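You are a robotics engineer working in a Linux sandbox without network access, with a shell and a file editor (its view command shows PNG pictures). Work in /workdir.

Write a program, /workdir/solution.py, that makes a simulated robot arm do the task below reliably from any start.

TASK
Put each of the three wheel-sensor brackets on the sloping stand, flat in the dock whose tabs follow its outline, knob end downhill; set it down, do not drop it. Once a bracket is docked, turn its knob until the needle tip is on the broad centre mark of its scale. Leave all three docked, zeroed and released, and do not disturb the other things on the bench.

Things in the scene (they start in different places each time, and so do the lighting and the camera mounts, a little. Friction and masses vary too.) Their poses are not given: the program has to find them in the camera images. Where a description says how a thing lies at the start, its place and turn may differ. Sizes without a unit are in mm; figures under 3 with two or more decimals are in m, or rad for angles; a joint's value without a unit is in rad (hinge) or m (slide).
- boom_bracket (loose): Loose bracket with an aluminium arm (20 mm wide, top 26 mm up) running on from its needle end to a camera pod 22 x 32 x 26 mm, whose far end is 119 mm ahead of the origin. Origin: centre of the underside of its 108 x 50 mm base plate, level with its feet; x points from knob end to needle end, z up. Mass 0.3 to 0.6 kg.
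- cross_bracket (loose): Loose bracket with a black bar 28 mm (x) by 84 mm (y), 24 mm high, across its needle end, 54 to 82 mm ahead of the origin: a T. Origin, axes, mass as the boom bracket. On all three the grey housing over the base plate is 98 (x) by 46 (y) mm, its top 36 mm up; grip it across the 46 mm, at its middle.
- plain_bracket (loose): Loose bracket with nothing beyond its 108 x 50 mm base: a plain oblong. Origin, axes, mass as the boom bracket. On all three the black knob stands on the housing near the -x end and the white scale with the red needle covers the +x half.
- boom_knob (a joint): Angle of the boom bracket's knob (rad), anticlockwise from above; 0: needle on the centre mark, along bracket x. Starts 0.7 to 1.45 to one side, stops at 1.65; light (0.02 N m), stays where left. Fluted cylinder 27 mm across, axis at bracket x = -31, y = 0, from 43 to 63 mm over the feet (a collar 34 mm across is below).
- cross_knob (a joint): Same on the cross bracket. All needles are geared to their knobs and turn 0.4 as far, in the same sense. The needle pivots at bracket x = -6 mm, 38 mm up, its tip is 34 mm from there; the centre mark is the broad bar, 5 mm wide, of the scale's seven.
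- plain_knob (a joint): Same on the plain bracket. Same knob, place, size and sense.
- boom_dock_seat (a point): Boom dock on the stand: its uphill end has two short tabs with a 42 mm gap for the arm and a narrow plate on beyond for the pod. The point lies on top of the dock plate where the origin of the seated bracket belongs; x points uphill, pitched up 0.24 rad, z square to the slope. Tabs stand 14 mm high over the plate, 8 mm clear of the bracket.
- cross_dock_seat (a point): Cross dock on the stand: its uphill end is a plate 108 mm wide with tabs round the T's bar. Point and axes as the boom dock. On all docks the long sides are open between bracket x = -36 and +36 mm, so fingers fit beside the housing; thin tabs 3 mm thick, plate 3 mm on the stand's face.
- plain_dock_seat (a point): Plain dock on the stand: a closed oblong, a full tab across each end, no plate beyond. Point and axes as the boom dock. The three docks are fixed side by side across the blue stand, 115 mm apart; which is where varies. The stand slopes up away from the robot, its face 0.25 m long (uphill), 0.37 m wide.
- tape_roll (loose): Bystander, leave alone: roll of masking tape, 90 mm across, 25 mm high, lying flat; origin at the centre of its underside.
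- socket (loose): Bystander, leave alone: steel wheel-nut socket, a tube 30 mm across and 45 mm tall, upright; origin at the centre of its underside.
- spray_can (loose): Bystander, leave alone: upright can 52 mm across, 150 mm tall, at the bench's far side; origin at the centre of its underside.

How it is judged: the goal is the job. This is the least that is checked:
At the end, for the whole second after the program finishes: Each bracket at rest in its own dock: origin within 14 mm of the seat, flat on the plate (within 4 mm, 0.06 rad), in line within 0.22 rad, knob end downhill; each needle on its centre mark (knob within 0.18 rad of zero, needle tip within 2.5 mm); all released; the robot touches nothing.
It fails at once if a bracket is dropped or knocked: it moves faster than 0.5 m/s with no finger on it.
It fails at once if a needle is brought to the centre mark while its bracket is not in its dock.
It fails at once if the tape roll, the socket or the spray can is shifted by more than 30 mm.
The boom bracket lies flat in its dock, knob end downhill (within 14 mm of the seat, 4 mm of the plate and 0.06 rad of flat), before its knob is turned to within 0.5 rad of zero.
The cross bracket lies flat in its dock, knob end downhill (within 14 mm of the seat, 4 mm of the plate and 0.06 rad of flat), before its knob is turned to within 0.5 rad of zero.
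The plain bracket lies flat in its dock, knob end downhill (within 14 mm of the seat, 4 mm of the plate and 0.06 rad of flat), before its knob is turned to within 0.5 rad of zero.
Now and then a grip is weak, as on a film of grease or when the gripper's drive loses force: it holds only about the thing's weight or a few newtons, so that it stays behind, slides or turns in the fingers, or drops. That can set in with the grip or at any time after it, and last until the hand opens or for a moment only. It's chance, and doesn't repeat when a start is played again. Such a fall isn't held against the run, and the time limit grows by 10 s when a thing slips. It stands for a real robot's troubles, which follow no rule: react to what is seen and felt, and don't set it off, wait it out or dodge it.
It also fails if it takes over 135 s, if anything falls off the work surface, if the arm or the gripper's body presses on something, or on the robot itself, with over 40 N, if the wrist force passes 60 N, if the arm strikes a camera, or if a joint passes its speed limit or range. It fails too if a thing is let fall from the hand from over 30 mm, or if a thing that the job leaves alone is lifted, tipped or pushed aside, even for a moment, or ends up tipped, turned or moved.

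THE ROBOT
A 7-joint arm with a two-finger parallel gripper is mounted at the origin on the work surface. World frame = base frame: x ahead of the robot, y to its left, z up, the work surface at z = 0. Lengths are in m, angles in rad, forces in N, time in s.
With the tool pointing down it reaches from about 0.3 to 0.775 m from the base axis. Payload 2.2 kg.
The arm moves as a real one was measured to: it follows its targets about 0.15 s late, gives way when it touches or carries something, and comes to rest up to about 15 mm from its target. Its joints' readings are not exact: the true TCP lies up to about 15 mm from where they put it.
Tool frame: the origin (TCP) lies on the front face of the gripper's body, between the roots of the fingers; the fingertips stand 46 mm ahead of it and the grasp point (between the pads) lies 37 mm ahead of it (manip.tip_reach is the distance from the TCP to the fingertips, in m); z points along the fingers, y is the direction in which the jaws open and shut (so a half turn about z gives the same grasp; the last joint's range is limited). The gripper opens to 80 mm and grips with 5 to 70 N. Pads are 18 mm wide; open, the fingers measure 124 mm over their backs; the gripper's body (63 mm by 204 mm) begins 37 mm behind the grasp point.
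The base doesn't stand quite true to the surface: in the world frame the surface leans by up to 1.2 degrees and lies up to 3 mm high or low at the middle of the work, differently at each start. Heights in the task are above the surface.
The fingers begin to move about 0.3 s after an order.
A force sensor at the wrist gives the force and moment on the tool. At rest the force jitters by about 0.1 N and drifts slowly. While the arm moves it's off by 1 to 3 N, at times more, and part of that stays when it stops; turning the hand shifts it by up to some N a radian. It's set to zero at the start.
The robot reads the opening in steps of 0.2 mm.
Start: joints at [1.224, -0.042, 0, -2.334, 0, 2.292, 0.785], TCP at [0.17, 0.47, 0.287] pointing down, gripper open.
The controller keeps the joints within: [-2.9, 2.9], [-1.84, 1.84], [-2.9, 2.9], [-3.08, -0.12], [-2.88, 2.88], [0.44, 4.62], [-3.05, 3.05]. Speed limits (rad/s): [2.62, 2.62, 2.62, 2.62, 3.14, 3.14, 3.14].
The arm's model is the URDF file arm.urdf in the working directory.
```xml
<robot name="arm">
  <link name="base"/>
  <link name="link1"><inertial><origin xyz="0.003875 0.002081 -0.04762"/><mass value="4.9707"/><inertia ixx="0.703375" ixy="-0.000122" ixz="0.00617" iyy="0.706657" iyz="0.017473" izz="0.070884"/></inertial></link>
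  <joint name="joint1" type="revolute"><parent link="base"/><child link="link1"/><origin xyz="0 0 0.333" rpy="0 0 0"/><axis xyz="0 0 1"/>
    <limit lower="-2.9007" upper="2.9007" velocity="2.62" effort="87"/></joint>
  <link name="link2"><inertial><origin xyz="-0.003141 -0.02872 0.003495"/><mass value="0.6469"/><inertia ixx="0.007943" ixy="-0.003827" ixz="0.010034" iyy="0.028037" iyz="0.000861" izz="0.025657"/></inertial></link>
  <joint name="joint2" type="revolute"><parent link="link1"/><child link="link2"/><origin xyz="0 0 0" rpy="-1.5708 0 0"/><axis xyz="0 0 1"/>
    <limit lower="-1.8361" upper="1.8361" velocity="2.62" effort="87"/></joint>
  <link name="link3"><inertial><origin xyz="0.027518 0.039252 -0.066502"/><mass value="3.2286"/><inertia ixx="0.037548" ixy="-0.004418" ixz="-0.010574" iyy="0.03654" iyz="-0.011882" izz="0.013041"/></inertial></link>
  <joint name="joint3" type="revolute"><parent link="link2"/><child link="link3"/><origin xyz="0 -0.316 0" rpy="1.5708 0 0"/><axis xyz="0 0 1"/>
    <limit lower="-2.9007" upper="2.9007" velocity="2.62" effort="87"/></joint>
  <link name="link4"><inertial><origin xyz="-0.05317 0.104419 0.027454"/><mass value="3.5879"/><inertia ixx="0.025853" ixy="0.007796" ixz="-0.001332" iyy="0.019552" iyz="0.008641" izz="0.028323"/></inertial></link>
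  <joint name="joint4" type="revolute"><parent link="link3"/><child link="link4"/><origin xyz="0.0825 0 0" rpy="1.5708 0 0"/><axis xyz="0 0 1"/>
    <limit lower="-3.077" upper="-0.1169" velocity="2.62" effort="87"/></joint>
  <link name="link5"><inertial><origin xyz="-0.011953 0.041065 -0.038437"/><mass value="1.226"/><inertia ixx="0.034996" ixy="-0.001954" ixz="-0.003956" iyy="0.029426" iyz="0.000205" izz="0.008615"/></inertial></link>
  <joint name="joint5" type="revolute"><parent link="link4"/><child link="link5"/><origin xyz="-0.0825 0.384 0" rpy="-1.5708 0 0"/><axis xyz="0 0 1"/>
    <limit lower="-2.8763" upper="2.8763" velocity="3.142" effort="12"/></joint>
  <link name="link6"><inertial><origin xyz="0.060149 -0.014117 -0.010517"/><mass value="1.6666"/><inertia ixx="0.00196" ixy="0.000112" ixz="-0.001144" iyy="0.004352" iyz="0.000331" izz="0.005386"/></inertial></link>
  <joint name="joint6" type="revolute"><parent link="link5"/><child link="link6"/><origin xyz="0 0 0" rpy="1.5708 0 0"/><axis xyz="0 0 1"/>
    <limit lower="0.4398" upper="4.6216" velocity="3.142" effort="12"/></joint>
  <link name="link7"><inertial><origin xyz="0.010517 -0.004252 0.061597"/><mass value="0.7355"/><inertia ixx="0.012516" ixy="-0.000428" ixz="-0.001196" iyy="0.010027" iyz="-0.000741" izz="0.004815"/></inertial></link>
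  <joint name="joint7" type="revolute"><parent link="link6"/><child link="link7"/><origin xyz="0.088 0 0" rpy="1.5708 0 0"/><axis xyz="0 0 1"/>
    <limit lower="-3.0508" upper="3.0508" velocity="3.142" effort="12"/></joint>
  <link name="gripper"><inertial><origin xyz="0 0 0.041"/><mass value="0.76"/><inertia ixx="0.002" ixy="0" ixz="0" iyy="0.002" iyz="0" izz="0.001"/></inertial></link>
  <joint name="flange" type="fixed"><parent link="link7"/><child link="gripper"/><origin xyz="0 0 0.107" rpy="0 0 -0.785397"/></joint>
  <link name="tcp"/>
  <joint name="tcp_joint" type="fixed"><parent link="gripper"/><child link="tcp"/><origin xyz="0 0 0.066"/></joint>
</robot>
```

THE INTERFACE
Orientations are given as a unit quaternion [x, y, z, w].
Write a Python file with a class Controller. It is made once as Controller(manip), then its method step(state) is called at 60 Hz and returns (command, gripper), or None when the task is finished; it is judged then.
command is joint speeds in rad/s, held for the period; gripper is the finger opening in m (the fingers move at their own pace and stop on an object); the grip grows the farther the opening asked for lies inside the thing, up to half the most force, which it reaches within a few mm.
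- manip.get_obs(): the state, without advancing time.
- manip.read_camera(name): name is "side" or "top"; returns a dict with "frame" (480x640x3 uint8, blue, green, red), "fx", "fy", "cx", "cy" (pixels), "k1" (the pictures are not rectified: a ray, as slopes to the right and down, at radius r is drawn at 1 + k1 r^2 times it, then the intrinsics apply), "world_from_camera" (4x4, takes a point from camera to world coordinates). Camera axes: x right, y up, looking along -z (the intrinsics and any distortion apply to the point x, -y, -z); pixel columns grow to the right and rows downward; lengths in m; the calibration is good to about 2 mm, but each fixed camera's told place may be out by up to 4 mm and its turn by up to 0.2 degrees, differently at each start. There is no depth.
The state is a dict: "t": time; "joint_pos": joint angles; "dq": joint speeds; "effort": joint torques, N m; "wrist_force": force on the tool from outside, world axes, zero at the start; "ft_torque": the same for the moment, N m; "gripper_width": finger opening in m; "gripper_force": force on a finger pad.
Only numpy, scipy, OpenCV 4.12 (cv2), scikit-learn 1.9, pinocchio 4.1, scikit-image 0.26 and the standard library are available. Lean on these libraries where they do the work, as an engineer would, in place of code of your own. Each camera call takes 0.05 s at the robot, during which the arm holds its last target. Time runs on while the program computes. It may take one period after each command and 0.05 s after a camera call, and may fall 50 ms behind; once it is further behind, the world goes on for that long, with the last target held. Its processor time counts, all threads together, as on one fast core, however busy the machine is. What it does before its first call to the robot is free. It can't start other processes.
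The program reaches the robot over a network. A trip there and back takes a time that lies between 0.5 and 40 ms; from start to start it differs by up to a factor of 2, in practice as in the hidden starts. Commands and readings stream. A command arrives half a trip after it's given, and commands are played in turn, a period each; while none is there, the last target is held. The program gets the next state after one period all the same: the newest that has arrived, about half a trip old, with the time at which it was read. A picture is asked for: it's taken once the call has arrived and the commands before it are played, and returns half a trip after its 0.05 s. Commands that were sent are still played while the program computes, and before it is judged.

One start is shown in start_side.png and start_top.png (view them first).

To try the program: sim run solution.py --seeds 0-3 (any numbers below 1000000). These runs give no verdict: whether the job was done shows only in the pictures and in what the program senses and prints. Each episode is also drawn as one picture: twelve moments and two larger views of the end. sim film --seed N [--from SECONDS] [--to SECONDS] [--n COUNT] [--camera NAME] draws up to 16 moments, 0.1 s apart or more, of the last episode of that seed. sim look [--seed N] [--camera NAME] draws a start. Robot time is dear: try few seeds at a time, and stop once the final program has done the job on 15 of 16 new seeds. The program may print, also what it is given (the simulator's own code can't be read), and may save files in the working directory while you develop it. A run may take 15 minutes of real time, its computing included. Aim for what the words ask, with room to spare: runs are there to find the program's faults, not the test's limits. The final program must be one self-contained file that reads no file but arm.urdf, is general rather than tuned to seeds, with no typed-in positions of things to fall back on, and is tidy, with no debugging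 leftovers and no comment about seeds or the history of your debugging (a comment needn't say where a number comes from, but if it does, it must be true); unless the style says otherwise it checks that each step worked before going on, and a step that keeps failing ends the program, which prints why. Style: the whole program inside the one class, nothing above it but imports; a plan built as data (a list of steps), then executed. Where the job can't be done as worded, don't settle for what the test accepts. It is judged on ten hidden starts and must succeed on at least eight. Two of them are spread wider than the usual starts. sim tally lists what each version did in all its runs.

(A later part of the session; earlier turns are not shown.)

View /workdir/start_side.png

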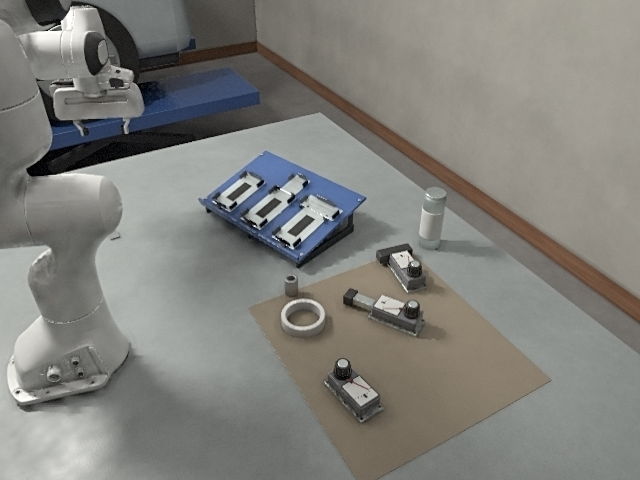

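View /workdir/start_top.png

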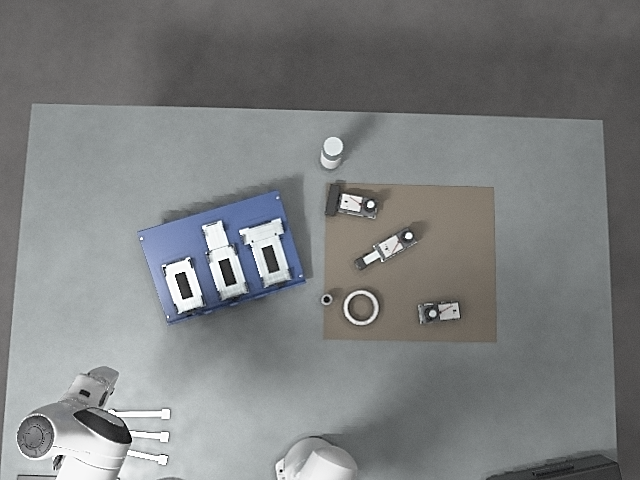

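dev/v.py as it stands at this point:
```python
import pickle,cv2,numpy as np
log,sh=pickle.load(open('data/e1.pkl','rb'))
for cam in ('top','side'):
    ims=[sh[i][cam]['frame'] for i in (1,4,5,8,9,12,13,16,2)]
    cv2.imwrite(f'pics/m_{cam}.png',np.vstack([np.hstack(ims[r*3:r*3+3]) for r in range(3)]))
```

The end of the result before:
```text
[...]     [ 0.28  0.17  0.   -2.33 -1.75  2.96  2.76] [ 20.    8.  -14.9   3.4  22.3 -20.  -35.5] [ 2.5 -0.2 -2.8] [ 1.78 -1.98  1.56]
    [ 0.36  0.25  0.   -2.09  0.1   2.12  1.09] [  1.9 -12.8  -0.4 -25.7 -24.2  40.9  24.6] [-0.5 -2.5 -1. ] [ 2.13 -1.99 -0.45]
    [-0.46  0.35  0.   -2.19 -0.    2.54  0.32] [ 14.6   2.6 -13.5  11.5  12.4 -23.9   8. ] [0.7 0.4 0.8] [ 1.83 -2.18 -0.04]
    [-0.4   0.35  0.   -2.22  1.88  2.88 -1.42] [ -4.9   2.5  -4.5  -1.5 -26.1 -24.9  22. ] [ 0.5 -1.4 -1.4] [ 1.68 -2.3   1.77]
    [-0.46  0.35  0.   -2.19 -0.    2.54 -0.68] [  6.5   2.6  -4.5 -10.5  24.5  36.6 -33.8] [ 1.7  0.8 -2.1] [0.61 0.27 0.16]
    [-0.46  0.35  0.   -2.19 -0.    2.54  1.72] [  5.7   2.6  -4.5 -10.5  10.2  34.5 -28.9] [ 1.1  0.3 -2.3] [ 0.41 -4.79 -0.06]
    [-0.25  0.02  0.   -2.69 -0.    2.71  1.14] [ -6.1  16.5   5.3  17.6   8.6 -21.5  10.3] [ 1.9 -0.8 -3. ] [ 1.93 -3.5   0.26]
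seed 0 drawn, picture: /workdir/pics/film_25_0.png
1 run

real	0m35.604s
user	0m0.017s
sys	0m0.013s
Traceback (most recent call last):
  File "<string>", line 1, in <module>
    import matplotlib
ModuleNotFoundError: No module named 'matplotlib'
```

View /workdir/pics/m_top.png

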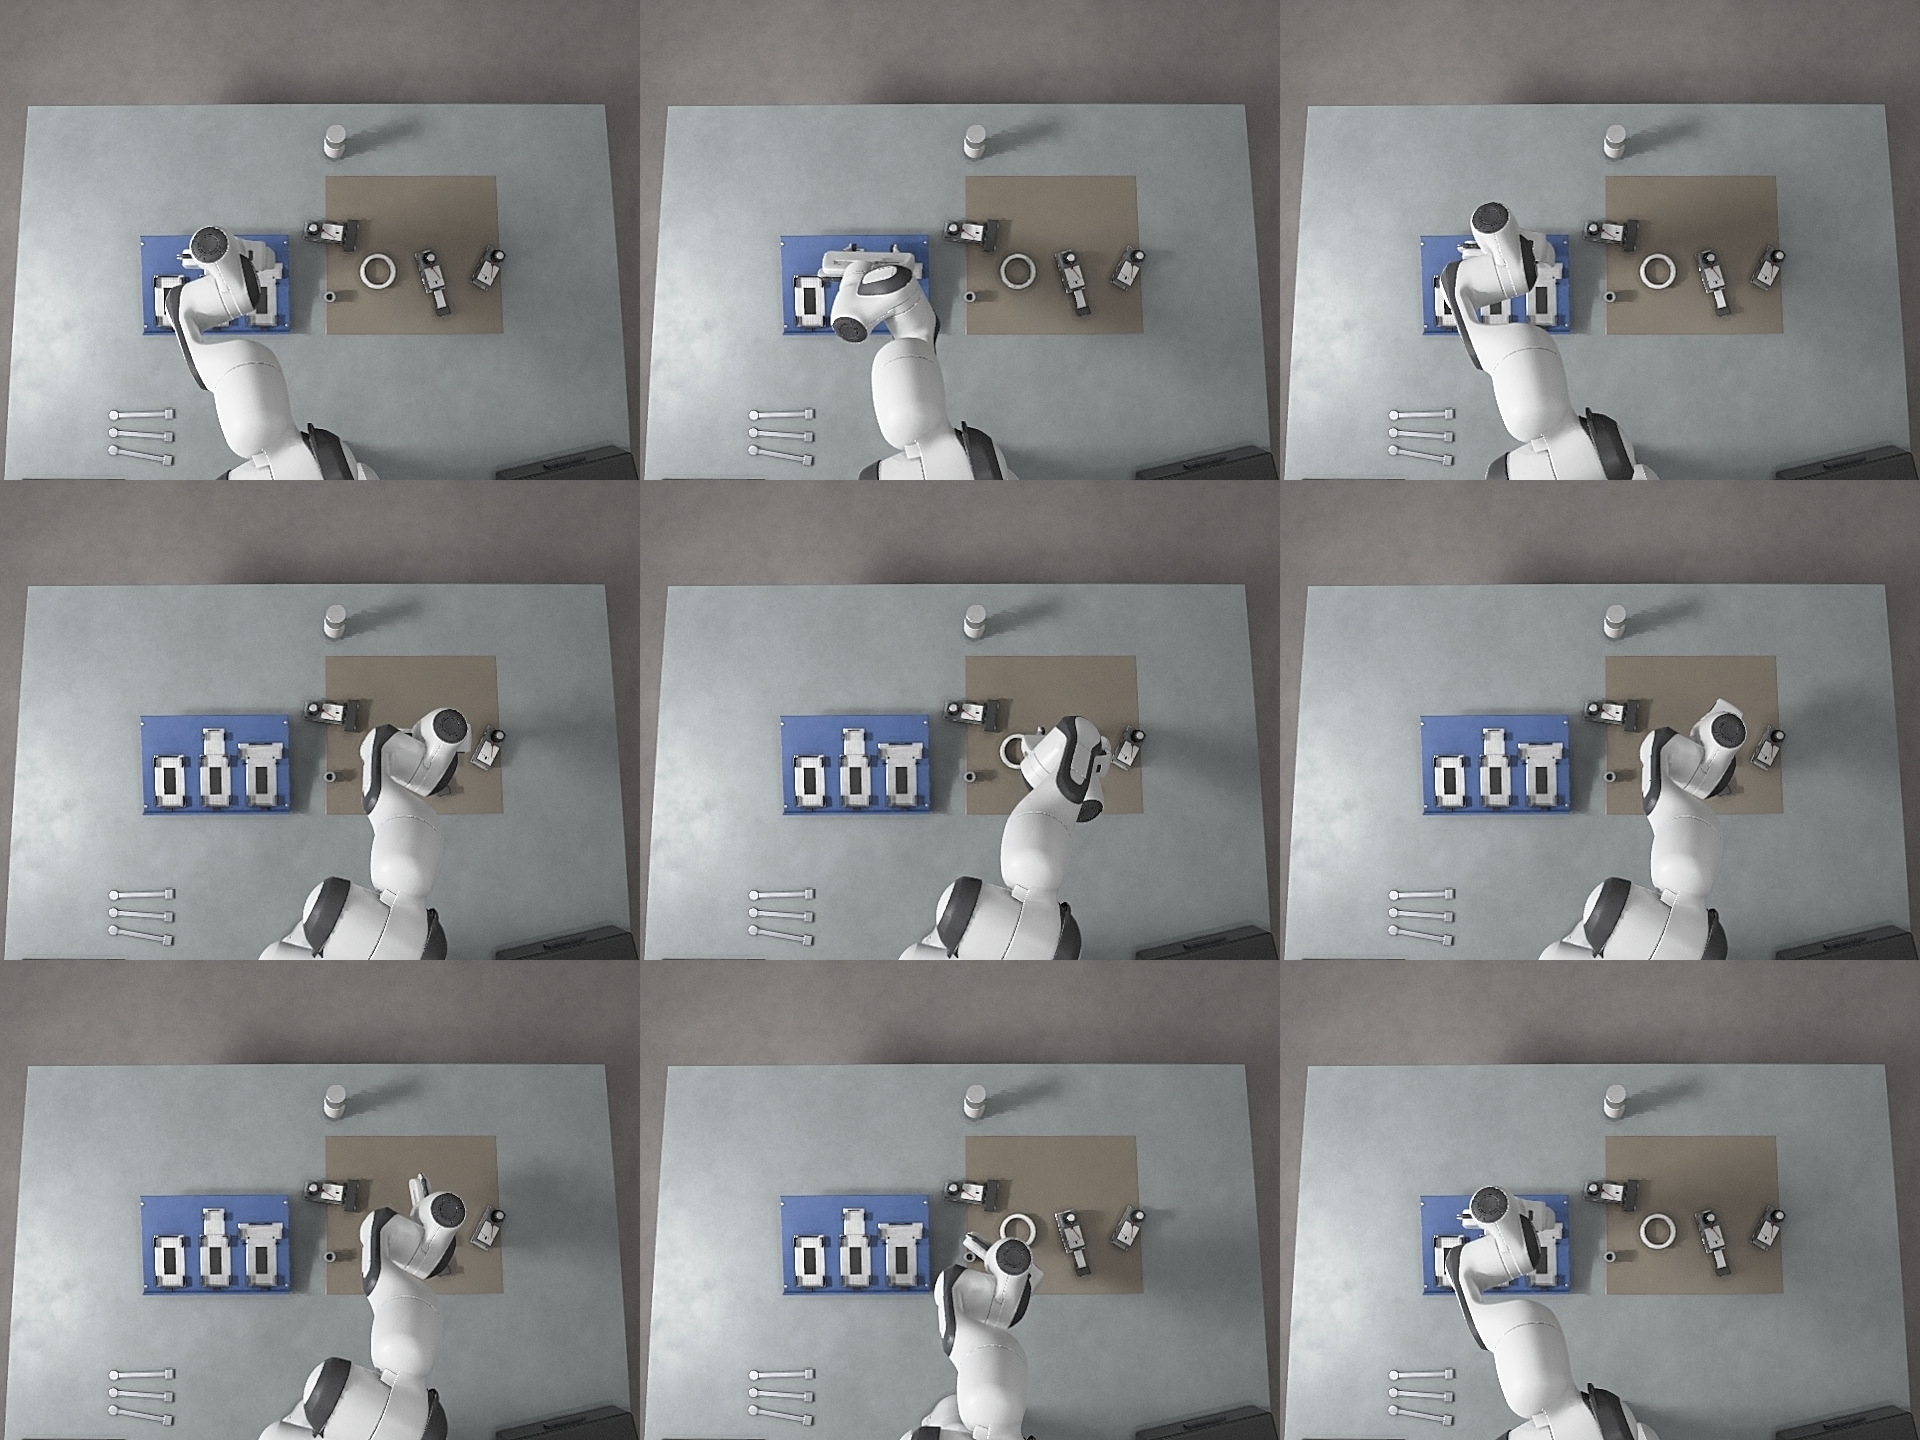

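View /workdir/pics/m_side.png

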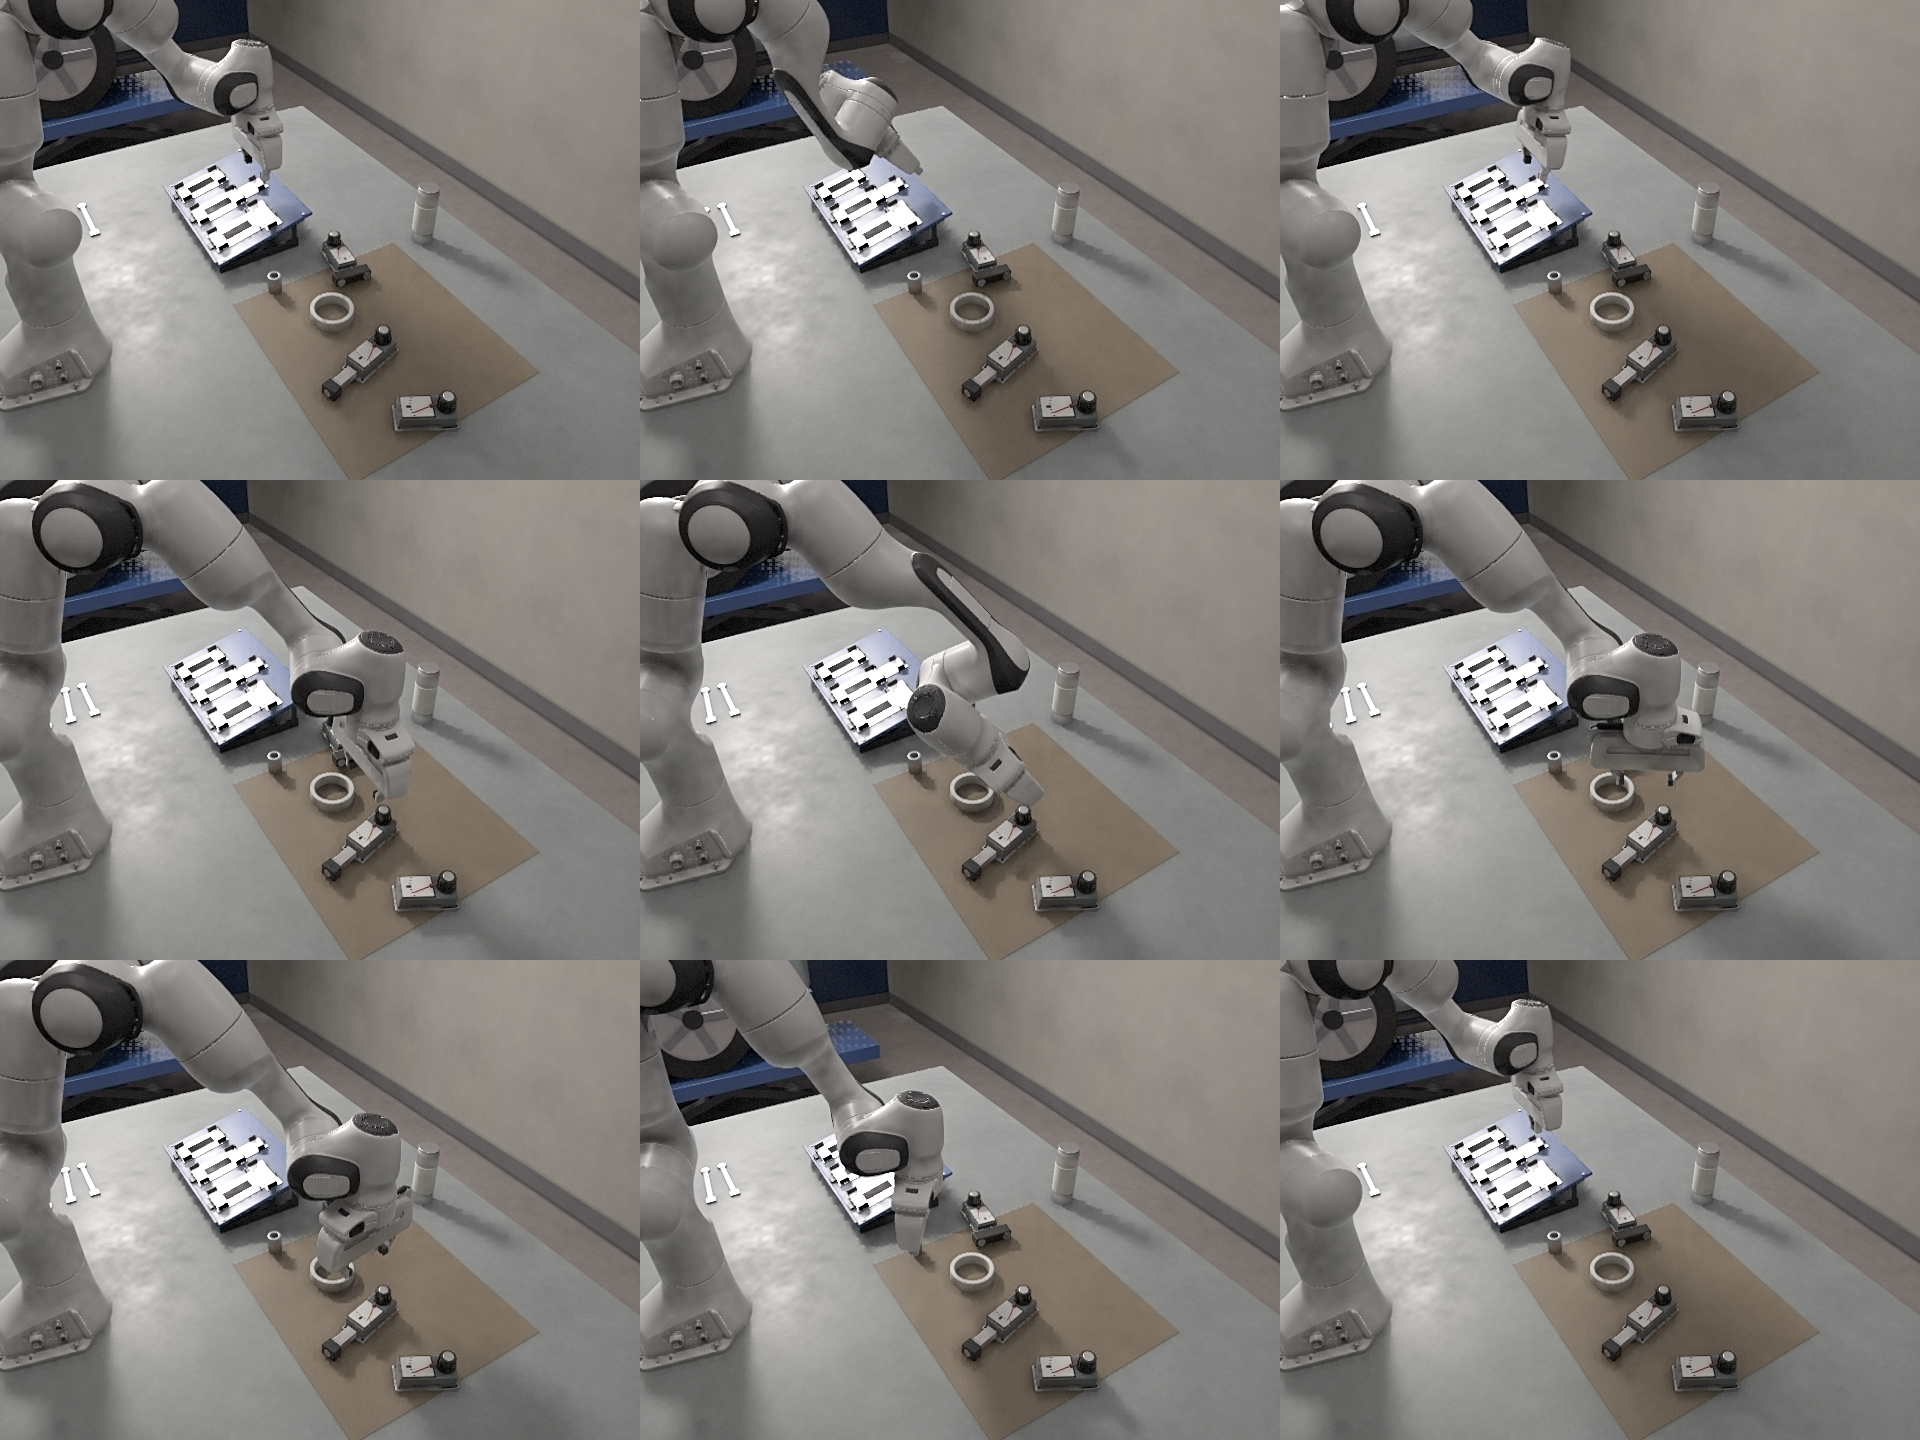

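```bash
cd /workdir; cat > dev/c.py <<'E'
import pickle,cv2,numpy as np,pinocchio as pin
np.set_printoptions(linewidth=200,suppress=True,precision=4)
model=pin.buildModelFromUrdf('/workdir/arm.urdf'); data=model.createData(); fid=model.getFrameId('tcp')
def fk(q):
    pin.framesForwardKinematics(model,data,q); return data.oMf[fid].homogeneous.copy()
def proj(c,P):
    T=c['world_from_camera']; p=(np.asarray(P)-T[:3,3])@T[:3,:3]
    x=p[...,0]/-p[...,2]; y=p[...,1]/p[...,2]; f=1+c['k1']*(x*x+y*y)
    return np.stack([c['fx']*x*f+c['cx'],c['fy']*y*f+c['cy']],-1)
def ray(c,uv):
    d=(np.array(uv,float)-[c['cx'],c['cy']])/[c['fx'],c['fy']]; u=d.copy()
    for i in range(6): u=d/(1+c['k1']*(u*u).sum(-1,keepdims=True))
    T=c['world_from_camera']; return T[:3,3],np.stack([u[...,0],-u[...,1],-np.ones_like(u[...,0])],-1)@T[:3,:3].T
def tri(cs,uvs):
    A=0;b=0
    for c,uv in zip(cs,uvs):
        o,d=ray(c,uv); d/=np.linalg.norm(d); M=np.eye(3)-np.outer(d,d); A=A+M;b=b+M@o
    return np.linalg.solve(A,b)
def patch(c,T,xs,ys,z=0):
    X,Y=np.meshgrid(xs,ys); P=np.stack([X,Y,X*0+z],-1)@T[:3,:3].T+T[:3,3]
    uv=proj(c,P).astype(np.float32); return cv2.remap(c['frame'],uv[...,0],uv[...,1],cv2.INTER_CUBIC)
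def plot(series,name,W=1600,H=220):
    ims=[]
    for lab,t,Y in series:
        im=np.full((H,W,3),255,np.uint8); Y=np.asarray(Y).reshape(len(t),-1); t=np.asarray(t); lo,hi=Y.min(),Y.max()+1e-9
        for s in range(int(t[0])+1,int(t[-1])+1):
            x=int((s-t[0])/(t[-1]-t[0])*W); cv2.line(im,(x,0),(x,H),(230,230,230)); cv2.putText(im,str(s),(x,H-3),0,.35,(0,0,0))
        y0=int(H-10-(0-lo)/(hi-lo)*(H-20)); cv2.line(im,(0,y0),(W,y0),(180,180,180))
        for k in range(Y.shape[1]):
            pts=np.c_[(t-t[0])/(t[-1]-t[0])*W,H-10-(Y[:,k]-lo)/(hi-lo)*(H-20)].astype(np.int32)
            cv2.polylines(im,[pts],False,[(0,0,255),(0,160,0),(255,0,0),(0,160,200),(200,0,200),(200,200,0),(0,0,0)][k])
        cv2.putText(im,f'{lab} [{lo:.3f},{hi:.3f}]',(5,14),0,.5,(0,0,0)); im[-1]=0; ims.append(im)
    cv2.imwrite(name,np.vstack(ims))
E
cat > dev/v.py <<'E'
from c import *
log,sh=pickle.load(open('data/e1.pkl','rb'))
rows=[]
g=np.linspace(-.07,.07,200)
for cam in ('top','side'):
    rows.append(np.hstack([patch(sh[i][cam],fk(sh[i]['st']['joint_pos']),g,g,-0.26) for i in (0,1,3,5,7,9,11,13,15)]))
cv2.imwrite('pics/a.png',np.vstack(rows))
t=[l[0]['t'] for l in log]; q=np.array([l[0]['joint_pos'] for l in log]); qt=np.array([l[1] for l in log])
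plot([('err',t,q-qt),('dq',t,[l[0]['dq'] for l in log]),('F',t,[l[0]['wrist_force'] for l in log]),('M',t,[l[0]['ft_torque'] for l in log]),('w',t,[(l[0]['gripper_width'],l[2]) for l in log])],'pics/b.png')
print(np.diff(t)[140:175])
E
python dev/v.py
```

View /workdir/pics/a.png

View /workdir/pics/b.png

```text
[0.0167 0.0167 0.0166 0.0167 0.0167 0.0166 0.0167 0.0167 0.0166 0.0167 0.0167 0.0166 0.0167 0.0167 0.0166 0.0167 0.125  0.0167 0.0166 0.0167 0.0167 0.0166 0.0167 0.0167 0.0166 0.0167 0.0167 0.0166
 0.0167 0.0167 0.0166 0.0167 0.0167 0.0166 0.0167]
```

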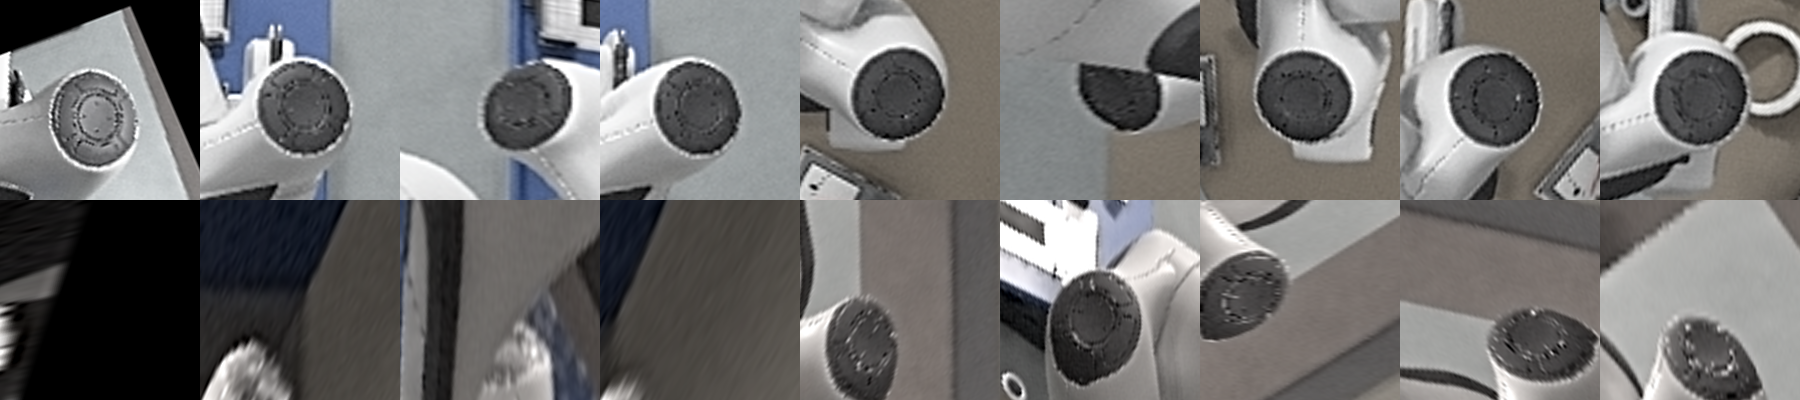

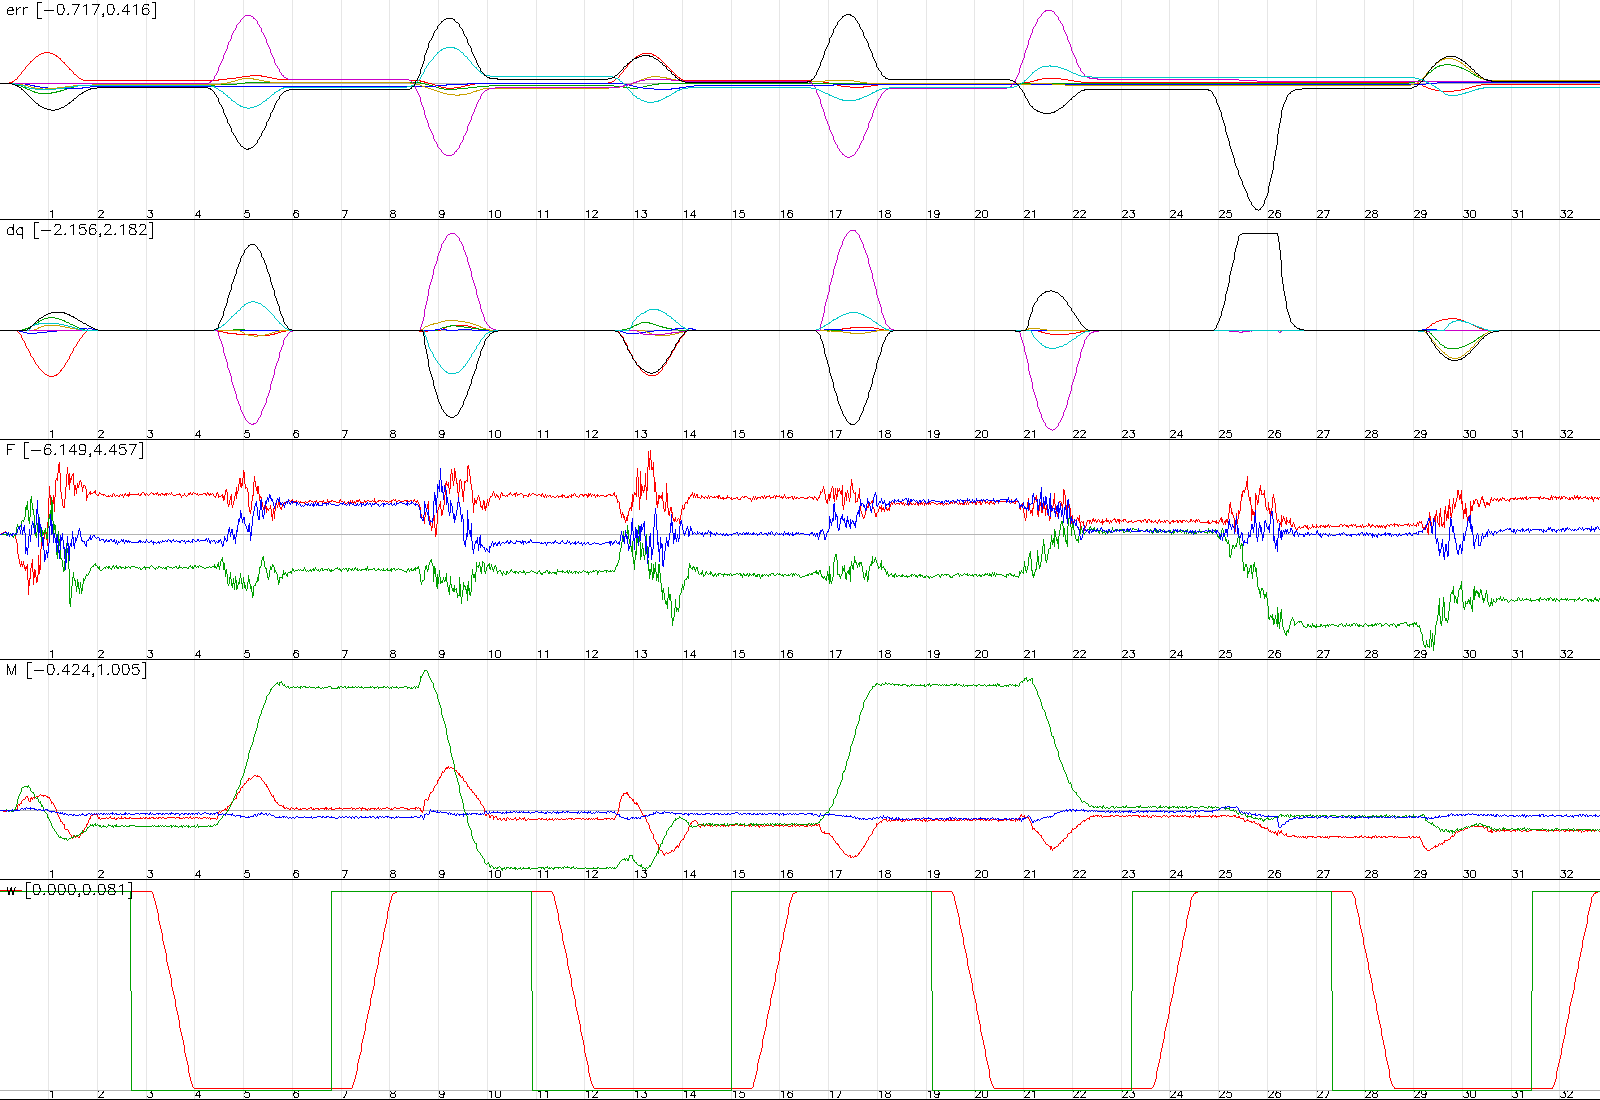

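```bash
cd /workdir; cat > dev/v.py <<'E'
from c import *
from scipy.optimize import least_squares
log,sh=pickle.load(open('data/e1.pkl','rb'))
q=np.array([l[0]['joint_pos'] for l in log]); qt=np.array([l[1] for l in log]); dq=np.array([l[0]['dq'] for l in log]); tau=np.array([l[0]['effort'] for l in log])
print(fk(q[0])[:3,3],fk(np.array([1.224,-0.042,0,-2.334,0,2.292,0.785]))[:3,3])
g=np.array([pin.computeGeneralizedGravity(model,data,x).copy() for x in q])
J=np.array([pin.computeFrameJacobian(model,data,x,fid,pin.LOCAL_WORLD_ALIGNED) for x in q])
for i in (150,400,640,880,1120,1360,1600,1840): print((tau-g)[i].round(2),((qt-q)[i]*1000).round(1))
ims=[]
for i in (0,11,12,13,14,1,5,8):
    T=fk(sh[i]['st']['joint_pos']); c=sh[i]['side']; u,v=proj(c,T[:3,3]).astype(int)
    im=cv2.resize(cv2.getRectSubPix(c['frame'],(80,80),(float(u),float(v))),None,fx=6,fy=6,interpolation=cv2.INTER_CUBIC)
    w=sh[i]['st']['gripper_width']/2
    for p in [(0,0,0),(0,w,.046),(0,-w,.046)]:
        x=(proj(c,T[:3,3]+T[:3,:3]@p)-[u,v]+40)*6; cv2.circle(im,tuple(x.astype(int)),3,(0,0,255),-1)
    ims.append(im)
cv2.imwrite('pics/a.png',np.vstack([np.hstack(ims[:4]),np.hstack(ims[4:])]))
E
python dev/v.py
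```

View /workdir/pics/a.png

```text
[0.1699 0.4702 0.2859] [0.1699 0.4703 0.2876]
[-1.29 -0.71  0.12  1.48  0.3   0.81  0.53] [-15.5   8.7  15.6   8.3  -0.1  11.3  24.4]
[-1.17 -2.08  0.57  0.32 -0.51  0.98  0.47] [-20.1  -8.   14.8  -3.4 -22.3  19.9  35.5]
[-0.04 -0.47  0.15  1.48  1.06 -1.06 -0.51] [ -1.9  12.8   0.4  25.7  24.3 -40.9 -24.6]
[-0.92 -0.57  0.31 -0.29 -0.65  0.77 -0.43] [-14.6  -2.6  13.5 -11.5 -12.3  23.9  -8. ]
[ 0.52 -1.24  0.5   0.41  0.9   0.8  -0.48] [  4.8  -2.5   4.5   1.4  26.1  24.8 -22. ]
[-1.04 -1.45 -0.52  1.06 -0.8  -0.91  0.46] [ -6.5  -2.6   4.5  10.5 -24.5 -36.6  33.7]
[-1.03 -1.51 -0.51  1.17 -0.09 -0.86  0.52] [ -5.6  -2.6   4.5  10.5 -10.2 -34.6  28.9]
[ 0.4  -1.87 -0.08 -0.29 -0.56  0.83 -0.49] [  6.1 -16.5  -5.3 -17.7  -8.6  21.5 -10.4]
```

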